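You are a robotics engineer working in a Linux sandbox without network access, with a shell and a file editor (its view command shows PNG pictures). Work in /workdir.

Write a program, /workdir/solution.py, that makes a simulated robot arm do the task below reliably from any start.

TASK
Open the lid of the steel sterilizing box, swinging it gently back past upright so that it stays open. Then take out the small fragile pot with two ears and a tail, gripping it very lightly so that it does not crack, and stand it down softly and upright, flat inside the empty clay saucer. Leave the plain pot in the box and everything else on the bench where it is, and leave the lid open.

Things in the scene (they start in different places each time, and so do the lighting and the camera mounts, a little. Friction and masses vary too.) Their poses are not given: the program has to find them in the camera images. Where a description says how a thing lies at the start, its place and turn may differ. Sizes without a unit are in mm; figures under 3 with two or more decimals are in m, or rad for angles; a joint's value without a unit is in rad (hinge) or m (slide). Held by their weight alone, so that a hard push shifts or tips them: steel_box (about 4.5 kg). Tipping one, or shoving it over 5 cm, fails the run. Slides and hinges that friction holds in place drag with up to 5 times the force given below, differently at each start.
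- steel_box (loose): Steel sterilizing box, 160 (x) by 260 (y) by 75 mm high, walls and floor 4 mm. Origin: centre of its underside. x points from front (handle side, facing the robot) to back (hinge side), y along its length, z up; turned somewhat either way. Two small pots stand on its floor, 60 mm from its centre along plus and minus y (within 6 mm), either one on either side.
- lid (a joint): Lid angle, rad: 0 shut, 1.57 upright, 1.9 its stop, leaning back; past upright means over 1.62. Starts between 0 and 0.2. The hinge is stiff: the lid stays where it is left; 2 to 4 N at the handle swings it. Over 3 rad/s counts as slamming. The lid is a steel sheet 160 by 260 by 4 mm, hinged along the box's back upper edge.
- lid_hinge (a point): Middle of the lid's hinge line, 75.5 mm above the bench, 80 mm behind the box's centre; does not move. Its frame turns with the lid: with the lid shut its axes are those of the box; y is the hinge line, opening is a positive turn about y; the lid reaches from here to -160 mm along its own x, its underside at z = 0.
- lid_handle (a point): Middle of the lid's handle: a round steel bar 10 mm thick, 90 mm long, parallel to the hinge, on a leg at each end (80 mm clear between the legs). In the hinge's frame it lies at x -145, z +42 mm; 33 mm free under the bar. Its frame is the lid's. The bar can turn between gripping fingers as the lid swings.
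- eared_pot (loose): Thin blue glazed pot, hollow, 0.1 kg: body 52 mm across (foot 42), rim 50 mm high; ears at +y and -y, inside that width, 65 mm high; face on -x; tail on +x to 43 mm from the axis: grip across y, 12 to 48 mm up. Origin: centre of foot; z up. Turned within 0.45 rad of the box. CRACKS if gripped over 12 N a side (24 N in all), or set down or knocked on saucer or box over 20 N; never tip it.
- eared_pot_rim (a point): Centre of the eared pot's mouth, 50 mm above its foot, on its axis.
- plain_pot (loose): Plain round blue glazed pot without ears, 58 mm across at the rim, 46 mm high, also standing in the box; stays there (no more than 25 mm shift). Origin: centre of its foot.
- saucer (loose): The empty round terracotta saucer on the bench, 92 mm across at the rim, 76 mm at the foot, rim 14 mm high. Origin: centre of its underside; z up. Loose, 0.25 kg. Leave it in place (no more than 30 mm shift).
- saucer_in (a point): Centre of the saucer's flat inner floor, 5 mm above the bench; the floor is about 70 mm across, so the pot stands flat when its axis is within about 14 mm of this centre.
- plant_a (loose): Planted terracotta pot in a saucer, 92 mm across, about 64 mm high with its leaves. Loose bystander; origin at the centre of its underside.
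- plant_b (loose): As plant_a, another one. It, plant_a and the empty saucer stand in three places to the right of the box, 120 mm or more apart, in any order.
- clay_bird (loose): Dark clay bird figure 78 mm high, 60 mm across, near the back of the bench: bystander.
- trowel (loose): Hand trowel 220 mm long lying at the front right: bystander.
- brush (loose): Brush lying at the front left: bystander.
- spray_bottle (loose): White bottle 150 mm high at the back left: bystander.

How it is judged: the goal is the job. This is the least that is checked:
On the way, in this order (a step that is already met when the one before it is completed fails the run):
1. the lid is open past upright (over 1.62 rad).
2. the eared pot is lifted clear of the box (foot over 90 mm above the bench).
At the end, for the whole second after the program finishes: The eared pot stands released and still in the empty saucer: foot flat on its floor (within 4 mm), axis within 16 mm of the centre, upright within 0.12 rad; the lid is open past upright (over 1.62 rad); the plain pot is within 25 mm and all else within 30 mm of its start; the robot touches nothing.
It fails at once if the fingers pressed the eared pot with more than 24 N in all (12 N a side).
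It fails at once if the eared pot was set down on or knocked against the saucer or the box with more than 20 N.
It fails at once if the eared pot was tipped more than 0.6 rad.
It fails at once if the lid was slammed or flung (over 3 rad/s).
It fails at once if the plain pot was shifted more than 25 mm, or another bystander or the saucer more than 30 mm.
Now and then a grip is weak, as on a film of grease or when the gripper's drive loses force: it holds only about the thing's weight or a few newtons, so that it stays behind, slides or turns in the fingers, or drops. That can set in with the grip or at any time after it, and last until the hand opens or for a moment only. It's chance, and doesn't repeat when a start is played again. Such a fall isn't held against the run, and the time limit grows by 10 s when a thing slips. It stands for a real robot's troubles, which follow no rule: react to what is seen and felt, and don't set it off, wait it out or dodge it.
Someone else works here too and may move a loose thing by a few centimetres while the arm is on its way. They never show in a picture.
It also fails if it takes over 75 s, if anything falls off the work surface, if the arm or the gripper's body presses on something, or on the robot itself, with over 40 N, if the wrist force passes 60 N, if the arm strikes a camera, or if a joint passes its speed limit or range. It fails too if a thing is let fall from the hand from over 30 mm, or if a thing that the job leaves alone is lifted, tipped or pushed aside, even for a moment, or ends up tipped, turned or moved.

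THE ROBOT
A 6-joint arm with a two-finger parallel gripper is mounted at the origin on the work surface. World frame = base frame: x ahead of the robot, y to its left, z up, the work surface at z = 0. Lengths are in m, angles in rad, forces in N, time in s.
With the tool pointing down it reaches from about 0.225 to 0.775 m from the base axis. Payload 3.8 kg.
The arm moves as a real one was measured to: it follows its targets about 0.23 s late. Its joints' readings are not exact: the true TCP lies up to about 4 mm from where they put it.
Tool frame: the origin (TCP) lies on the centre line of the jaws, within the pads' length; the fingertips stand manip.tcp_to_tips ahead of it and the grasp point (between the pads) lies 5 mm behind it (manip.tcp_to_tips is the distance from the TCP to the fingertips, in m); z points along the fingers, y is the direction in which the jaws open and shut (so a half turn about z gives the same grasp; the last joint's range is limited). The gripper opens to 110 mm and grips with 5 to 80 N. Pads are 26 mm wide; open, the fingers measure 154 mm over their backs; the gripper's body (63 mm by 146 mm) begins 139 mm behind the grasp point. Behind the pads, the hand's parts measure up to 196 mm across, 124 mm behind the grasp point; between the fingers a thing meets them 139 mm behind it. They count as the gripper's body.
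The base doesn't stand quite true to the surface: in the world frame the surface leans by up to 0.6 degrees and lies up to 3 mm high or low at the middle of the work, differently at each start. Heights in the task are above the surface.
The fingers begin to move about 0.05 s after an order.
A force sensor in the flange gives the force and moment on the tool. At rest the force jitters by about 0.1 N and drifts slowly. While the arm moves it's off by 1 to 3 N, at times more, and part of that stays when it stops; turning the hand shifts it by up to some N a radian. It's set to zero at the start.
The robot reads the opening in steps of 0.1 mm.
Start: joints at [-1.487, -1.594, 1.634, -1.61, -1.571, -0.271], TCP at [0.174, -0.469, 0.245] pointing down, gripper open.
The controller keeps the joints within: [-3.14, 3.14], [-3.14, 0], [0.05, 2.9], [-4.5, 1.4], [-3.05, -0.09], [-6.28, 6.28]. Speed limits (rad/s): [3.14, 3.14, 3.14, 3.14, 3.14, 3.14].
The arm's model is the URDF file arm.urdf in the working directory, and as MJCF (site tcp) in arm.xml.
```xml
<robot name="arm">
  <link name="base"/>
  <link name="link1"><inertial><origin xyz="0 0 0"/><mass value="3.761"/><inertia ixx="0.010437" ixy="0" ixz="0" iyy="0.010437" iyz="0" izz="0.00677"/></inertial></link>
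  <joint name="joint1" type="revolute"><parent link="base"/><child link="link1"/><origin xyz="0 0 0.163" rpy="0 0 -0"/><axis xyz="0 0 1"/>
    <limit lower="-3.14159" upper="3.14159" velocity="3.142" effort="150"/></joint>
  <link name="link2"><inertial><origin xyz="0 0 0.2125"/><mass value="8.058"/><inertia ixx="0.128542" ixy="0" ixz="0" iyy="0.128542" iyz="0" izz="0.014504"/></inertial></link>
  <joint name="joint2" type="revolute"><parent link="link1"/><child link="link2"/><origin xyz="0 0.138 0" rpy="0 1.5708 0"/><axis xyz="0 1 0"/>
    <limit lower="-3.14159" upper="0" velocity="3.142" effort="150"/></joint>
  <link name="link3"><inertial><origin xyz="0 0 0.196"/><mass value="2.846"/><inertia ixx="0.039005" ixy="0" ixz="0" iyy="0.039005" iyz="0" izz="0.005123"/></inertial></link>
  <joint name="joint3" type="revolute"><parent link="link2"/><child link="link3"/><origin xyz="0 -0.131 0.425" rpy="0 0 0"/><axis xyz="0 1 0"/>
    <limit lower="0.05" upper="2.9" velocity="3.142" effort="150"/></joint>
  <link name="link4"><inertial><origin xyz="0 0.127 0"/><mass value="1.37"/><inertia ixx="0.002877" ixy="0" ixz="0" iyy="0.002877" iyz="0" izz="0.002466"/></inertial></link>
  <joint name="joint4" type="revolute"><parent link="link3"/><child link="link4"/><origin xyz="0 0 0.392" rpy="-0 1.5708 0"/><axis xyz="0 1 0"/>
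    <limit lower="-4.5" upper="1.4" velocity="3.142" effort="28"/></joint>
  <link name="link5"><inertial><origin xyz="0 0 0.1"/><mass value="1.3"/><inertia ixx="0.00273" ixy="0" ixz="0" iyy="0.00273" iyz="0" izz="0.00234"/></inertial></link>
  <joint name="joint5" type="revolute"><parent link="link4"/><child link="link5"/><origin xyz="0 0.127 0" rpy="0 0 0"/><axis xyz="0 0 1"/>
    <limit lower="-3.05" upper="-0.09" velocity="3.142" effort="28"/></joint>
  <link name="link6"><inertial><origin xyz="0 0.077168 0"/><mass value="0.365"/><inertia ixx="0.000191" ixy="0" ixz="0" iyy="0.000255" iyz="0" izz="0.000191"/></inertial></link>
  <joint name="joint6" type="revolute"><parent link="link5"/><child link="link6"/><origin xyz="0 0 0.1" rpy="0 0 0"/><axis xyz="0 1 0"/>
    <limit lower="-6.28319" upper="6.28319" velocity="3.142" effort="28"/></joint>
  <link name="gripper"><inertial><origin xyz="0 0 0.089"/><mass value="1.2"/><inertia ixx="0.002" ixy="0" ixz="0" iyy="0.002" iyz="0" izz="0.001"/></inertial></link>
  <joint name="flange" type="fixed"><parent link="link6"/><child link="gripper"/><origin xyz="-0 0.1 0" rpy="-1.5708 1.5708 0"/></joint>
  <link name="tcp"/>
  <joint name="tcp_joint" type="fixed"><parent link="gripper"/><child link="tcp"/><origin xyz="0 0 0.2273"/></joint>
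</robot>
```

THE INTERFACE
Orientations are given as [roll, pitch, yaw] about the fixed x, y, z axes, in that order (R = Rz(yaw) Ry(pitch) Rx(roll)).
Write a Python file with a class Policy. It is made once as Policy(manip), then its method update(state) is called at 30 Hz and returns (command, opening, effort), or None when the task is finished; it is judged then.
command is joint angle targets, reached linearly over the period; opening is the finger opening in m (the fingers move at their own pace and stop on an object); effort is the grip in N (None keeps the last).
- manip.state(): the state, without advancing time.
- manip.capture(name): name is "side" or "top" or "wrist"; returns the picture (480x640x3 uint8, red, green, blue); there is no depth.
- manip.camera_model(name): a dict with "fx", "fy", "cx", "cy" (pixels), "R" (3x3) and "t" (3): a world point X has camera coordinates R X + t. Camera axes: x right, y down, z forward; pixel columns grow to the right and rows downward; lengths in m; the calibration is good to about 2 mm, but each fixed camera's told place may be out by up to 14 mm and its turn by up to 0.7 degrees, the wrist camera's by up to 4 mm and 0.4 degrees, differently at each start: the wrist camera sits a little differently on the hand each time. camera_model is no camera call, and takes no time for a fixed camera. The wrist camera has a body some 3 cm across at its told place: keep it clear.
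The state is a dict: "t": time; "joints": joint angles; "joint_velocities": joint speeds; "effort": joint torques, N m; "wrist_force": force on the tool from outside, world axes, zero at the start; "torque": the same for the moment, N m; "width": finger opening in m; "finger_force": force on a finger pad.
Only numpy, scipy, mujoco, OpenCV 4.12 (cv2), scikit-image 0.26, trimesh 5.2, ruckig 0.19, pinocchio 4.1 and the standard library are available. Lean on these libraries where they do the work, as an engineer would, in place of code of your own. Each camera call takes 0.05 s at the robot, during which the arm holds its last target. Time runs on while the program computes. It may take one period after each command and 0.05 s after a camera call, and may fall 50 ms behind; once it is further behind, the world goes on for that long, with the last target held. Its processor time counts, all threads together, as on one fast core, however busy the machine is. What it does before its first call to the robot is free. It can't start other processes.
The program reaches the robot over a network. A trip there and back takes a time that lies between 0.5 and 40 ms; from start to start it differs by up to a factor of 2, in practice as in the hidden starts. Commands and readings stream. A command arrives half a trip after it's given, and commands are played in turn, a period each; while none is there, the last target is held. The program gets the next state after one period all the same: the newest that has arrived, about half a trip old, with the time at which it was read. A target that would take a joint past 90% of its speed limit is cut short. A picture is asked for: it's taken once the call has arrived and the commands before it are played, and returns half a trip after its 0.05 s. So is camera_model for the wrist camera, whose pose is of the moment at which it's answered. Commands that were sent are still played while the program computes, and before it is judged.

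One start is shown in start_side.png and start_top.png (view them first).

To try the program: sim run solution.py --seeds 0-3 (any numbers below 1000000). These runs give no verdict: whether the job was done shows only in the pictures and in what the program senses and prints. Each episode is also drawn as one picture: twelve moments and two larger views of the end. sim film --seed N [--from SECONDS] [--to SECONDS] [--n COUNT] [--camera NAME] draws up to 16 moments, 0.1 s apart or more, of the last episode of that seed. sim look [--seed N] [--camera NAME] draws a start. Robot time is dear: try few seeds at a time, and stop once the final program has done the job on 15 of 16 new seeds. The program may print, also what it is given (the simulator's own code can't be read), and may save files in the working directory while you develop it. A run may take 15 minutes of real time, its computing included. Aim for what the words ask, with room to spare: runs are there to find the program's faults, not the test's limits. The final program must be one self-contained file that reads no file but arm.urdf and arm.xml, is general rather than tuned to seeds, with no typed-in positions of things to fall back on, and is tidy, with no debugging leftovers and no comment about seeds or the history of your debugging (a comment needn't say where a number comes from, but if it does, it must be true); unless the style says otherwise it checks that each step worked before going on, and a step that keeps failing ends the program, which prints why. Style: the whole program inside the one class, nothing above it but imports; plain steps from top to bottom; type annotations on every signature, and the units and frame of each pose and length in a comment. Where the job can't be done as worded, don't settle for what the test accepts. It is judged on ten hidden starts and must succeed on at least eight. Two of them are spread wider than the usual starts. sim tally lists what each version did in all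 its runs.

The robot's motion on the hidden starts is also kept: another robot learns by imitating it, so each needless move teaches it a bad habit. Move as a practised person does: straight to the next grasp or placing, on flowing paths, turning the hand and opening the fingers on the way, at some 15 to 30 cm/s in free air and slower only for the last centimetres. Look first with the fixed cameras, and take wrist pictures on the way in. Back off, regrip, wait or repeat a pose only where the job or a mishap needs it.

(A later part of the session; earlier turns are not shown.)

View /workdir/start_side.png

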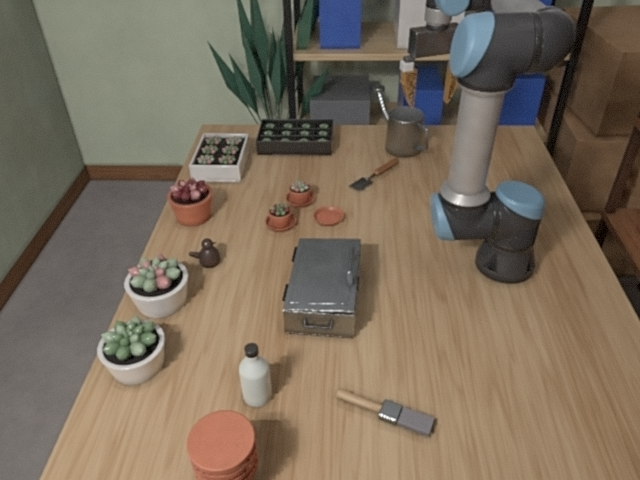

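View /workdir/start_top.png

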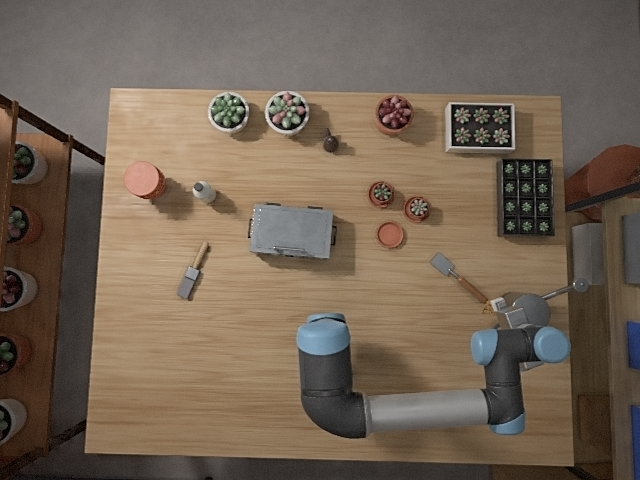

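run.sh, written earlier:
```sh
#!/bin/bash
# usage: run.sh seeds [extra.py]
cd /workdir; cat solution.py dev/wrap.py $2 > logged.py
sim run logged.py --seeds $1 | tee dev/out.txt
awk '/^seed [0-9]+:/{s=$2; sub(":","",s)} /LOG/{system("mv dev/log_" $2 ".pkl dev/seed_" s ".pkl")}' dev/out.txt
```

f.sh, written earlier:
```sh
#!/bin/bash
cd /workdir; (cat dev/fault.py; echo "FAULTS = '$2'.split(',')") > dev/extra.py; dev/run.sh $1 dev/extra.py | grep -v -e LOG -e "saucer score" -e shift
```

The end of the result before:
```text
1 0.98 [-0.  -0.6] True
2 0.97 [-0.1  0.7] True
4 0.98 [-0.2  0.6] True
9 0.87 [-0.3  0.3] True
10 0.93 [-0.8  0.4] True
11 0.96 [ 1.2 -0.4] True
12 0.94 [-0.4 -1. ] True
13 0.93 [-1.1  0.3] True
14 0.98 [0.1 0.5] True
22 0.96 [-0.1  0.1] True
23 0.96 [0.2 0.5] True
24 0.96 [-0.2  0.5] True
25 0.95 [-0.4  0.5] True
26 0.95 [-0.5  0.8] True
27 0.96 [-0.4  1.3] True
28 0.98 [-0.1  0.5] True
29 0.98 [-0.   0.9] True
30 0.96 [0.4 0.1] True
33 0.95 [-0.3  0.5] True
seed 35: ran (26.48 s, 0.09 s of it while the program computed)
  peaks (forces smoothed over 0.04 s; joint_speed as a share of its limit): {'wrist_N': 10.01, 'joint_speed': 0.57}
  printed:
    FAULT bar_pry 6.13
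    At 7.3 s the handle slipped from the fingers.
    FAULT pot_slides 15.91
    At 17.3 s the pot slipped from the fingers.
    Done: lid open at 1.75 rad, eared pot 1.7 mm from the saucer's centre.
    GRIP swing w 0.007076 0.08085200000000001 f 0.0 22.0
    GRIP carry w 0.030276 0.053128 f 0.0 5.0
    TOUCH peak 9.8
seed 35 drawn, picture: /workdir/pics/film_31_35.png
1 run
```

```bash
cd /workdir; cat >> dev/fault.py <<'E'
    def pot_sunk(s, view):
        if 'fake_sunk' in FAULTS and 'fs' not in s.fired:
            s.fired['fs'] = 1; return 0.015
        return _Logged.pot_sunk(s, view)
E
dev/f.sh 36 fake_sunk; sim run solution.py --seeds 1000-1007
```

```text
seed 36: ran (26.77 s, 0.08 s of it while the program computed)
  peaks (forces smoothed over 0.04 s; joint_speed as a share of its limit): {'wrist_N': 13.3, 'joint_speed': 0.6}
  printed:
    At 17.5 s the grip on the pot was weak and it was put back.
    Done: lid open at 1.77 rad, eared pot 1.9 mm from the saucer's centre.
    GRIP swing w 0.007076 0.007076 f 22.0 22.0
    GRIP carry w 0.050112000000000004 0.050112000000000004 f 5.0 5.0
    TOUCH peak 8.0
seed 36 drawn, picture: /workdir/pics/film_32_36.png
1 run
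seed 1000: ran (18.9 s, 0.1 s of it while the program computed)
  peaks (forces smoothed over 0.04 s; joint_speed as a share of its limit): {'wrist_N': 12.83, 'joint_speed': 0.57}
  printed:
    Done: lid open at 1.77 rad, eared pot 1.9 mm from the saucer's centre.
seed 1001: ran (19.0 s, 0.16 s of it while the program computed)
  peaks (forces smoothed over 0.04 s; joint_speed as a share of its limit): {'wrist_N': 11.72, 'joint_speed': 0.59}
  printed:
    Done: lid open at 1.73 rad, eared pot 1.7 mm from the saucer's centre.
seed 1002: ran (19.33 s, 0.09 s of it while the program computed)
  peaks (forces smoothed over 0.04 s; joint_speed as a share of its limit): {'wrist_N': 11.09, 'joint_speed': 0.61}
  printed:
    Done: lid open at 1.75 rad, eared pot 2.3 mm from the saucer's centre.
seed 1003: ran (18.62 s, 0.1 s of it while the program computed)
  peaks (forces smoothed over 0.04 s; joint_speed as a share of its limit): {'wrist_N': 12.22, 'joint_speed': 0.59}
  printed:
    Done: lid open at 1.77 rad, eared pot 1.2 mm from the saucer's centre.
seed 1004: ran (19.46 s, 0.1 s of it while the program computed)
  peaks (forces smoothed over 0.04 s; joint_speed as a share of its limit): {'wrist_N': 13.1, 'joint_speed': 0.61}
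  printed:
    Done: lid open at 1.71 rad, eared pot 2.2 mm from the saucer's centre.
seed 1005: ran (28.3 s, 0.1 s of it while the program computed)
  peaks (forces smoothed over 0.04 s; joint_speed as a share of its limit): {'wrist_N': 12.83, 'joint_speed': 0.63}
  printed:
    At 13.8 s the pot slipped from the fingers.
    At 18.0 s the pot slipped from the fingers.
    Done: lid open at 1.75 rad, eared pot 2.0 mm from the saucer's centre.
seed 1006: ran (19.46 s, 0.07 s of it while the program computed)
  peaks (forces smoothed over 0.04 s; joint_speed as a share of its limit): {'wrist_N': 12.51, 'joint_speed': 0.62}
  printed:
    Done: lid open at 1.74 rad, eared pot 0.4 mm from the saucer's centre.
seed 1007: ran (19.82 s, 0.09 s of it while the program computed)
  peaks (forces smoothed over 0.04 s; joint_speed as a share of its limit): {'wrist_N': 10.99, 'joint_speed': 0.64}
  printed:
    Done: lid open at 1.74 rad, eared pot 1.7 mm from the saucer's centre.
seed 1000 drawn, picture: /workdir/pics/film_40_1000.png
seed 1001 drawn, picture: /workdir/pics/film_40_1001.png
seed 1002 drawn, picture: /workdir/pics/film_40_1002.png
seed 1003 drawn, picture: /workdir/pics/film_40_1003.png
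seed 1004 drawn, picture: /workdir/pics/film_40_1004.png
seed 1005 drawn, picture: /workdir/pics/film_40_1005.png
seed 1006 drawn, picture: /workdir/pics/film_40_1006.png
seed 1007 drawn, picture: /workdir/pics/film_40_1007.png
8 run
```

```bash
cd /workdir; sim film --seed 1005 --from 11.3 --to 19 --n 16 --camera wrist | tee dev/o.txt; cp $(grep -o '/workdir/pics/[^ ]*png' dev/o.txt) dev/t.png; sim tally | tail -12
```

View /workdir/dev/t.png

```text
picture: /workdir/pics/part_0_1005.png
version 3, logged.py: 2 runs, on seeds 1-2; peak wrist force 19 N, highest fall 0 mm, largest shift of a thing to be left alone 10 mm
version 4, logged.py: 4 runs, on seeds 1-4; peak wrist force 16 N, highest fall 0 mm, largest shift of a thing to be left alone 3 mm
version 5, logged.py: 6 runs, on seeds 9-14; peak wrist force 13 N, highest fall 0 mm, largest shift of a thing to be left alone 2 mm
version 6, logged.py: 8 runs, on seeds 22-29; peak wrist force 19 N, highest fall 0 mm, largest shift of a thing to be left alone 3 mm
version 7, logged.py: 1 runs, on seeds 30; peak wrist force 11 N, highest fall 0 mm, largest shift of a thing to be left alone 1 mm
version 8, logged.py: 1 runs, on seeds 31; peak wrist force 13 N, highest fall 0 mm, largest shift of a thing to be left alone 1 mm
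version 9, logged.py: 1 runs, on seeds 32; peak wrist force 12 N, highest fall 26 mm, largest shift of a thing to be left alone 0 mm
version 10, logged.py: 1 runs, on seeds 33; peak wrist force 11 N, highest fall 0 mm, largest shift of a thing to be left alone 3 mm
version 11, logged.py: 1 runs, on seeds 34; peak wrist force 10 N, highest fall 84 mm, largest shift of a thing to be left alone 0 mm
version 12, logged.py: 1 runs, on seeds 35; peak wrist force 10 N, highest fall 14 mm, largest shift of a thing to be left alone 0 mm
version 13, logged.py: 1 runs, on seeds 36; peak wrist force 13 N, highest fall 0 mm, largest shift of a thing to be left alone 0 mm
version 14, solution.py as it stands: 8 runs, on seeds 1000-1007; peak wrist force 13 N, highest fall 0 mm, largest shift of a thing to be left alone 5 mm
```

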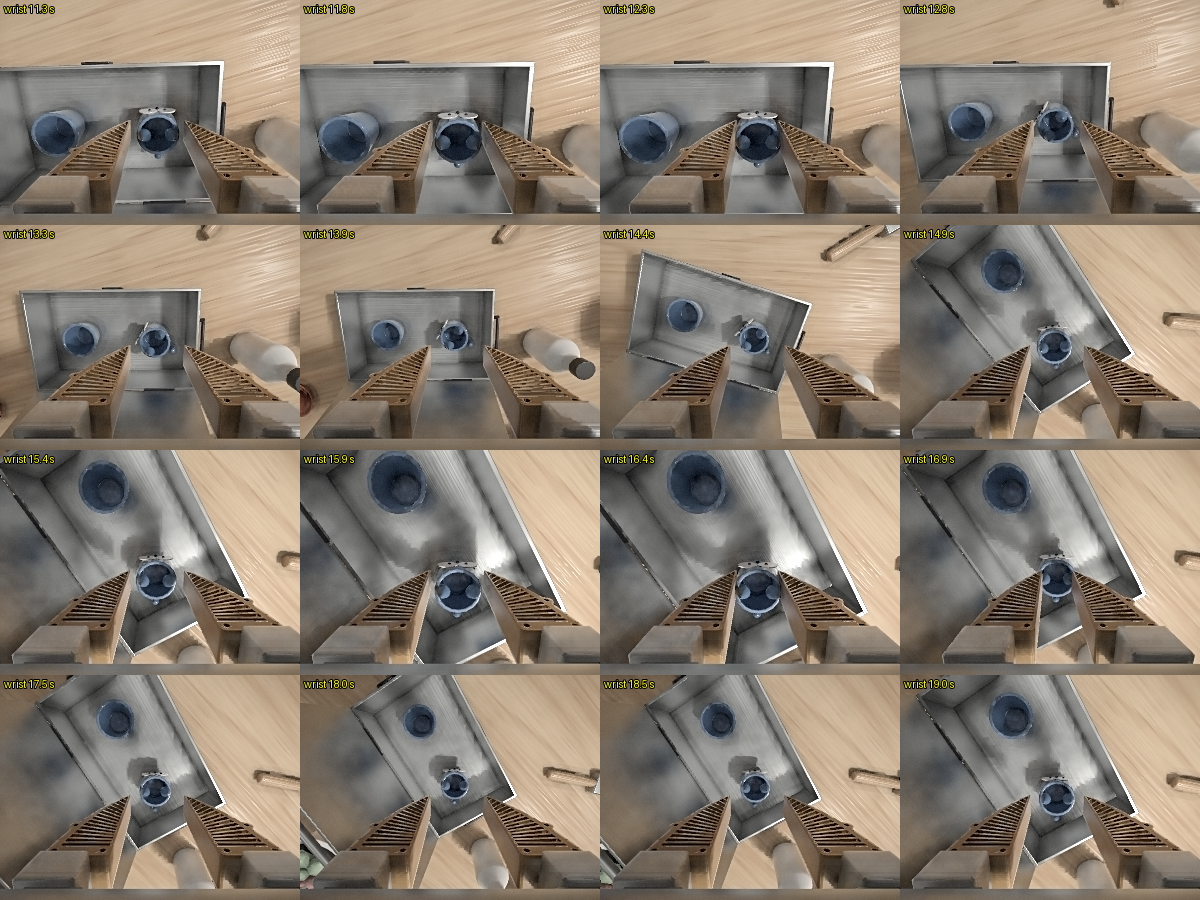

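```bash
cd /workdir; sim film --seed 1005 --from 12.2 --to 13.0 --n 8 --camera wrist | tee dev/o.txt; cp $(grep -o '/workdir/pics/[^ ]*png' dev/o.txt) dev/t.png; cp pics/film_40_1005.png dev/s.png
```

View /workdir/dev/t.png

View /workdir/dev/s.png

```text
picture: /workdir/pics/part_1_1005.png
```

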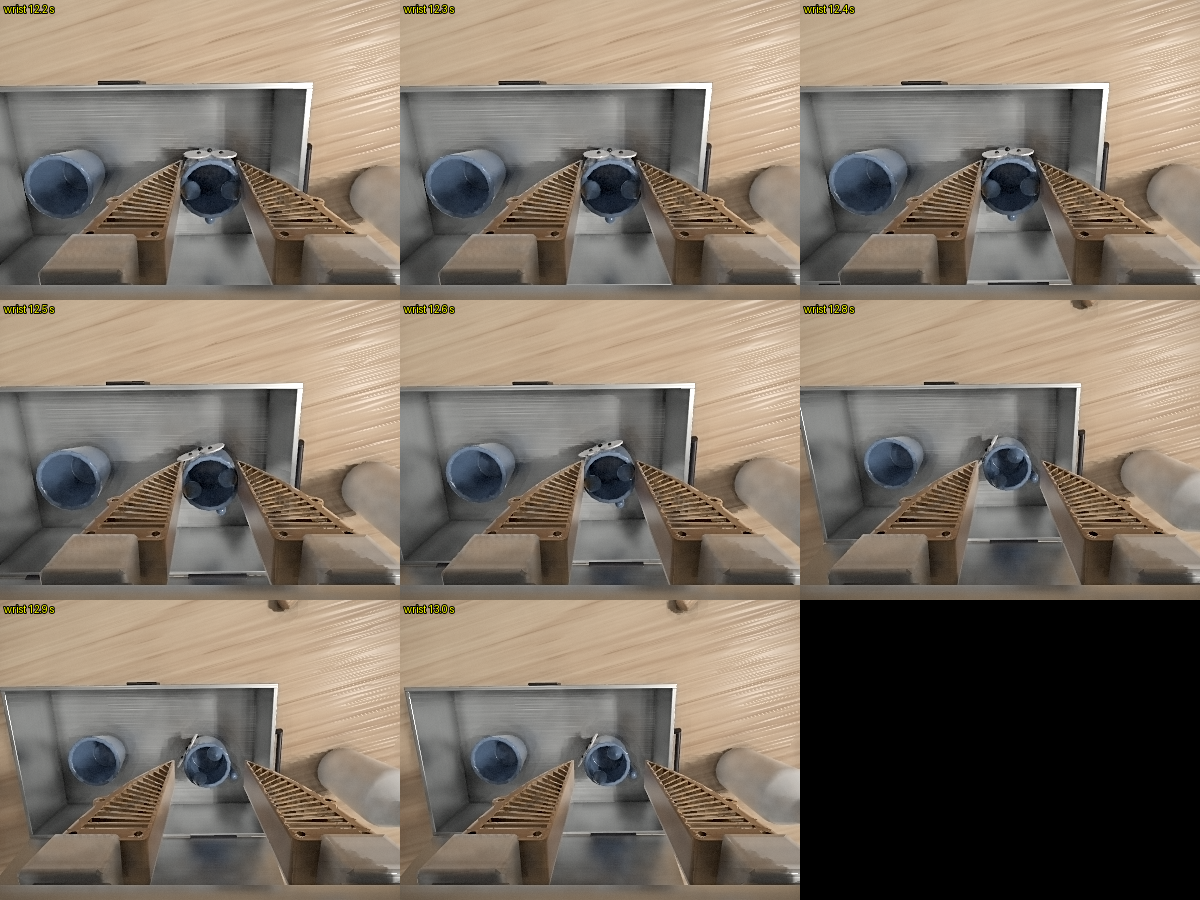

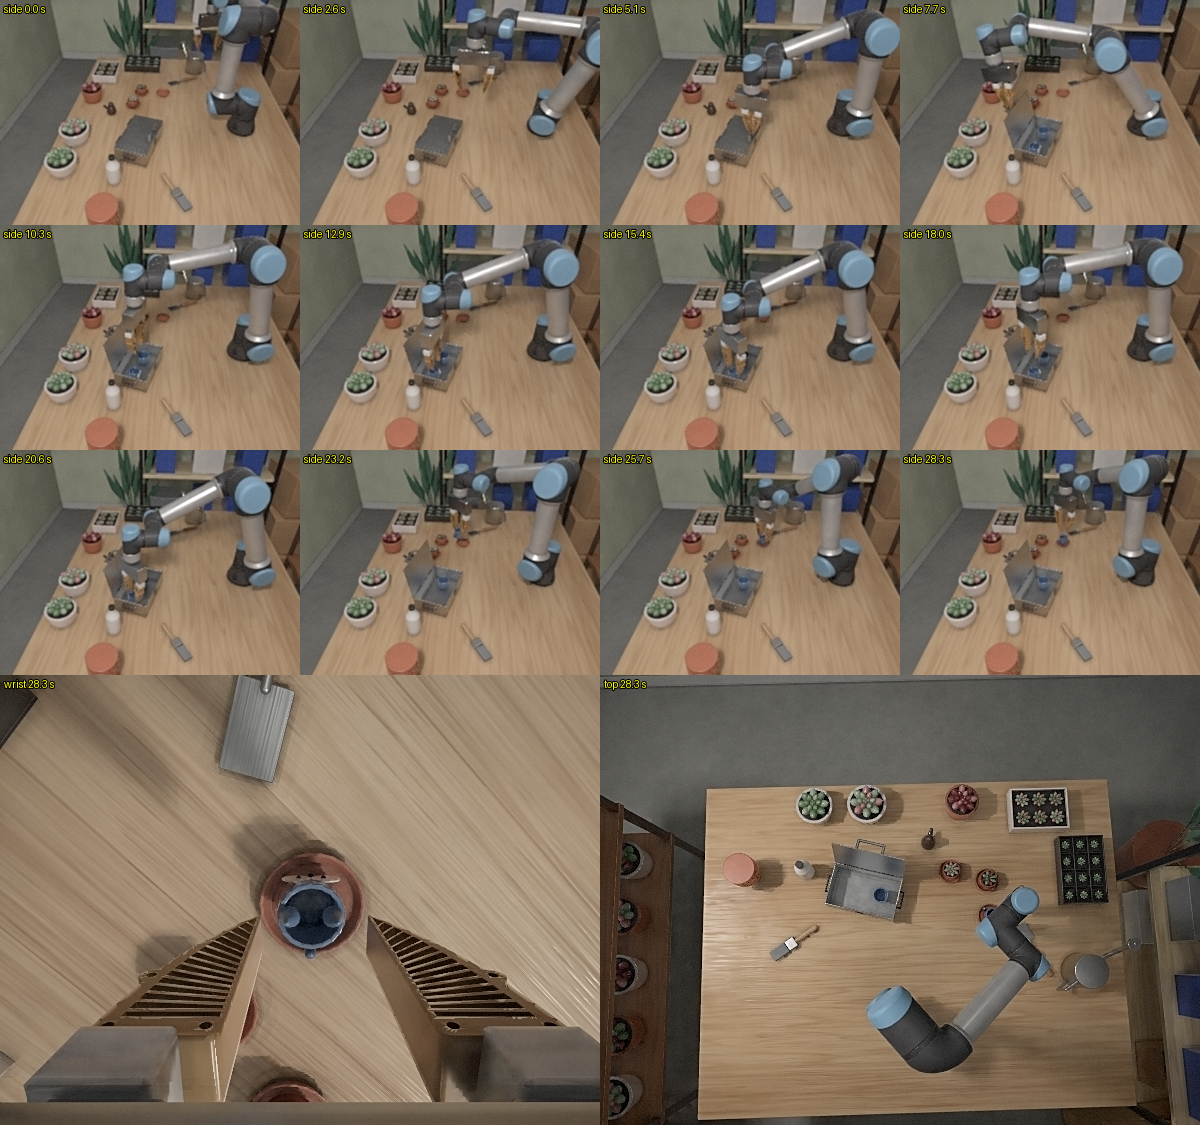

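```bash
cd /workdir; sim run solution.py --seeds 1008-1015 | grep -v drawn; sim tally solution.py | tail -1; python - <<'E'
import cv2,glob,numpy as np
o=[]
for s in range(1000,1016):
    i=cv2.imread(sorted(glob.glob(f'pics/film_*_{s}.png'))[-1]);a=i[675+130:675+330,210:410];b=cv2.resize(i[675+110:675+310,600+170:600+450],(280,200));c=np.hstack([a,b]);cv2.putText(c,str(s),(3,15),0,.5,(0,0,255),2);o.append(c)
cv2.imwrite('dev/s.png',np.vstack([np.hstack(o[k:k+4]) for k in range(0,16,4)]))
E
```

View /workdir/dev/s.png

```text
seed 1008: ran (24.45 s, 0.1 s of it while the program computed)
  peaks (forces smoothed over 0.04 s; joint_speed as a share of its limit): {'wrist_N': 11.98, 'joint_speed': 0.61}
  printed:
    At 13.5 s the pot slipped from the fingers.
    Done: lid open at 1.71 rad, eared pot 2.2 mm from the saucer's centre.
seed 1009: ran (18.77 s, 0.09 s of it while the program computed)
  peaks (forces smoothed over 0.04 s; joint_speed as a share of its limit): {'wrist_N': 11.44, 'joint_speed': 0.59}
  printed:
    Done: lid open at 1.72 rad, eared pot 0.9 mm from the saucer's centre.
seed 1010: ran (18.13 s, 0.1 s of it while the program computed)
  peaks (forces smoothed over 0.04 s; joint_speed as a share of its limit): {'wrist_N': 10.77, 'joint_speed': 0.52}
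  printed:
    Done: lid open at 1.75 rad, eared pot 1.3 mm from the saucer's centre.
seed 1011: ran (20.29 s, 0.1 s of it while the program computed)
  peaks (forces smoothed over 0.04 s; joint_speed as a share of its limit): {'wrist_N': 10.22, 'joint_speed': 0.64}
  printed:
    Done: lid open at 1.70 rad, eared pot 0.5 mm from the saucer's centre.
seed 1012: ran (18.68 s, 0.09 s of it while the program computed)
  peaks (forces smoothed over 0.04 s; joint_speed as a share of its limit): {'wrist_N': 12.43, 'joint_speed': 0.53}
  printed:
    Done: lid open at 1.76 rad, eared pot 1.3 mm from the saucer's centre.
seed 1013: ran (26.23 s, 0.08 s of it while the program computed)
  peaks (forces smoothed over 0.04 s; joint_speed as a share of its limit): {'wrist_N': 13.17, 'joint_speed': 0.6}
  printed:
    At 13.3 s the pot slipped from the fingers.
    At 17.3 s the pot slipped from the fingers.
    Done: lid open at 1.74 rad, eared pot 0.5 mm from the saucer's centre.
seed 1014: ran (19.0 s, 0.08 s of it while the program computed)
  peaks (forces smoothed over 0.04 s; joint_speed as a share of its limit): {'wrist_N': 12.38, 'joint_speed': 0.58}
  printed:
    Done: lid open at 1.74 rad, eared pot 2.2 mm from the saucer's centre.
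seed 1015: ran (19.68 s, 0.1 s of it while the program computed)
  peaks (forces smoothed over 0.04 s; joint_speed as a share of its limit): {'wrist_N': 15.6, 'joint_speed': 0.62}
  printed:
    Done: lid open at 1.75 rad, eared pot 1.3 mm from the saucer's centre.
8 run
version 14, solution.py as it stands: 16 runs, on seeds 1000-1015; peak wrist force 16 N, highest fall 0 mm, largest shift of a thing to be left alone 6 mm
```

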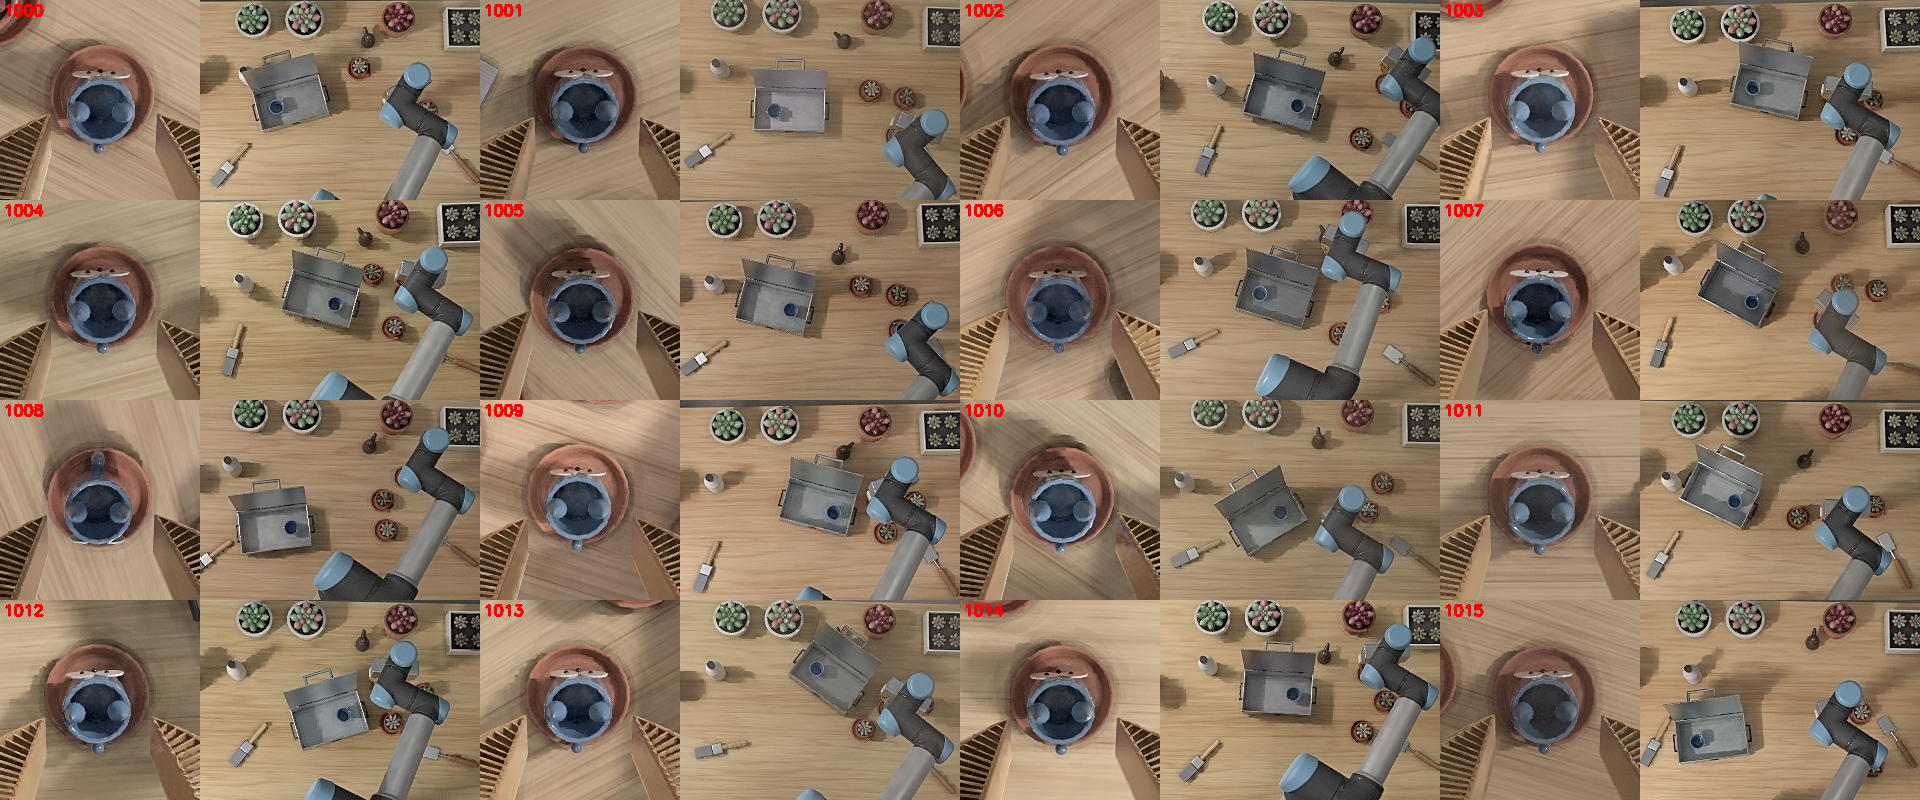

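```bash
cd /workdir; for s in 1008 1013; do sim film --seed $s --from 11.6 --to 12.8 --n 12 --camera wrist > dev/o.txt; cp $(grep -o '/workdir/pics/[^ ]*png' dev/o.txt) dev/p$s.png; done; python -c "
import cv2,numpy as np
cv2.imwrite('dev/t.png',np.vstack([cv2.imread('dev/p1008.png'),cv2.imread('dev/p1013.png')]))"; for s in 1005 1008 1013; do dev/run.sh $s | grep -v -e drawn -e LOG; done
```

View /workdir/dev/t.png

```text
seed 1005: ran (20.09 s, 0.08 s of it while the program computed)
  peaks (forces smoothed over 0.04 s; joint_speed as a share of its limit): {'wrist_N': 13.62, 'joint_speed': 0.63}
  printed:
    Done: lid open at 1.75 rad, eared pot 1.6 mm from the saucer's centre.
    GRIP swing w 0.00696 0.007076 f 22.0 22.0
    GRIP carry w 0.050112000000000004 0.050112000000000004 f 5.0 5.0
    TOUCH peak 9.0
1 run
seed 1008: ran (20.07 s, 0.08 s of it while the program computed)
  peaks (forces smoothed over 0.04 s; joint_speed as a share of its limit): {'wrist_N': 11.87, 'joint_speed': 0.61}
  printed:
    Done: lid open at 1.71 rad, eared pot 1.9 mm from the saucer's centre.
    GRIP swing w 0.00696 0.007076 f 22.0 22.1
    GRIP carry w 0.04988 0.050112000000000004 f 5.0 5.0
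    TOUCH peak 5.7
1 run
seed 1013: ran (18.43 s, 0.08 s of it while the program computed)
  peaks (forces smoothed over 0.04 s; joint_speed as a share of its limit): {'wrist_N': 13.17, 'joint_speed': 0.6}
  printed:
    Done: lid open at 1.74 rad, eared pot 0.5 mm from the saucer's centre.
    GRIP swing w 0.00696 0.007076 f 22.0 22.1
    GRIP carry w 0.050112000000000004 0.050112000000000004 f 5.0 5.0
    TOUCH peak 9.8
1 run
```

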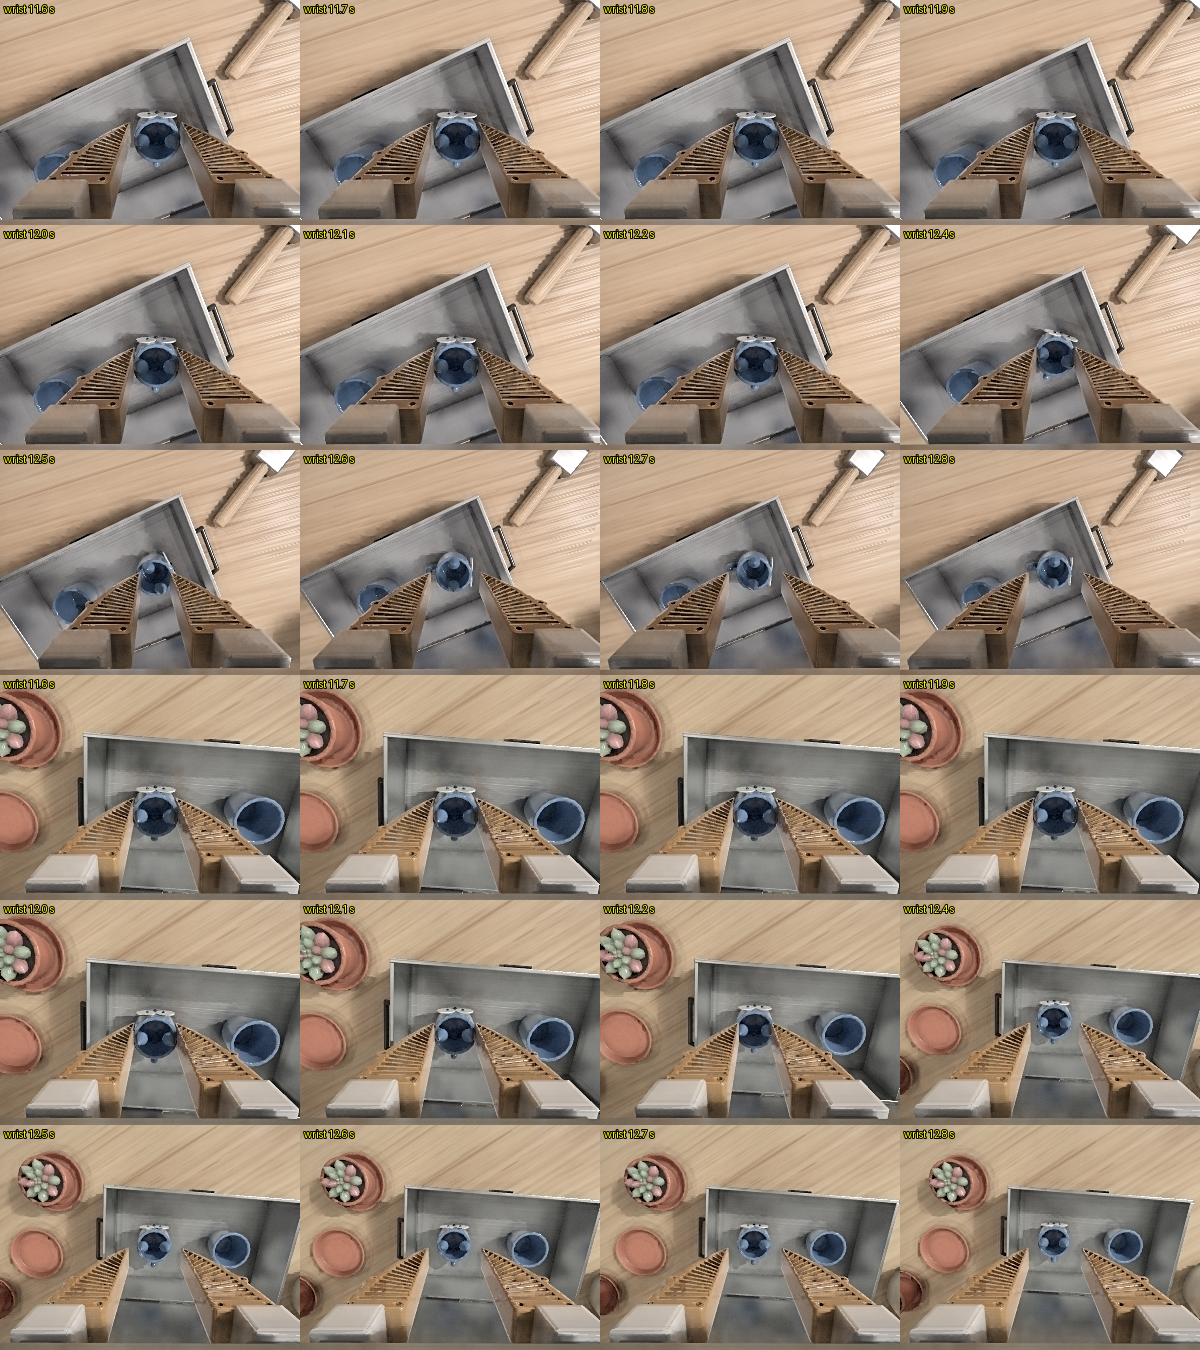

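```bash
cd /workdir; rm -rf probe.py logged.py __pycache__ dev/__pycache__; grep -n -e print -e -i -e seed solution.py; sim tally solution.py | grep "as it stands"; ls
```

```text
74:            print(f"Stopped: {reason}.")
87:        print(f"Done: lid open at {self.box[4]:.2f} rad, eared pot {off_centre:.1f} mm from the saucer's centre.")
95:            print(f"At {self.state['t']:.1f} s {mishap}.")
321:        # The corners, and the open lid's footprint in `gap`, are in m in the box frame.
version 14, solution.py as it stands: 16 runs, on seeds 1000-1015; peak wrist force 16 N, highest fall 0 mm, largest shift of a thing to be left alone 6 mm
arm.urdf
arm.xml
dev
pics
solution.py
start_side.png
start_top.png
```

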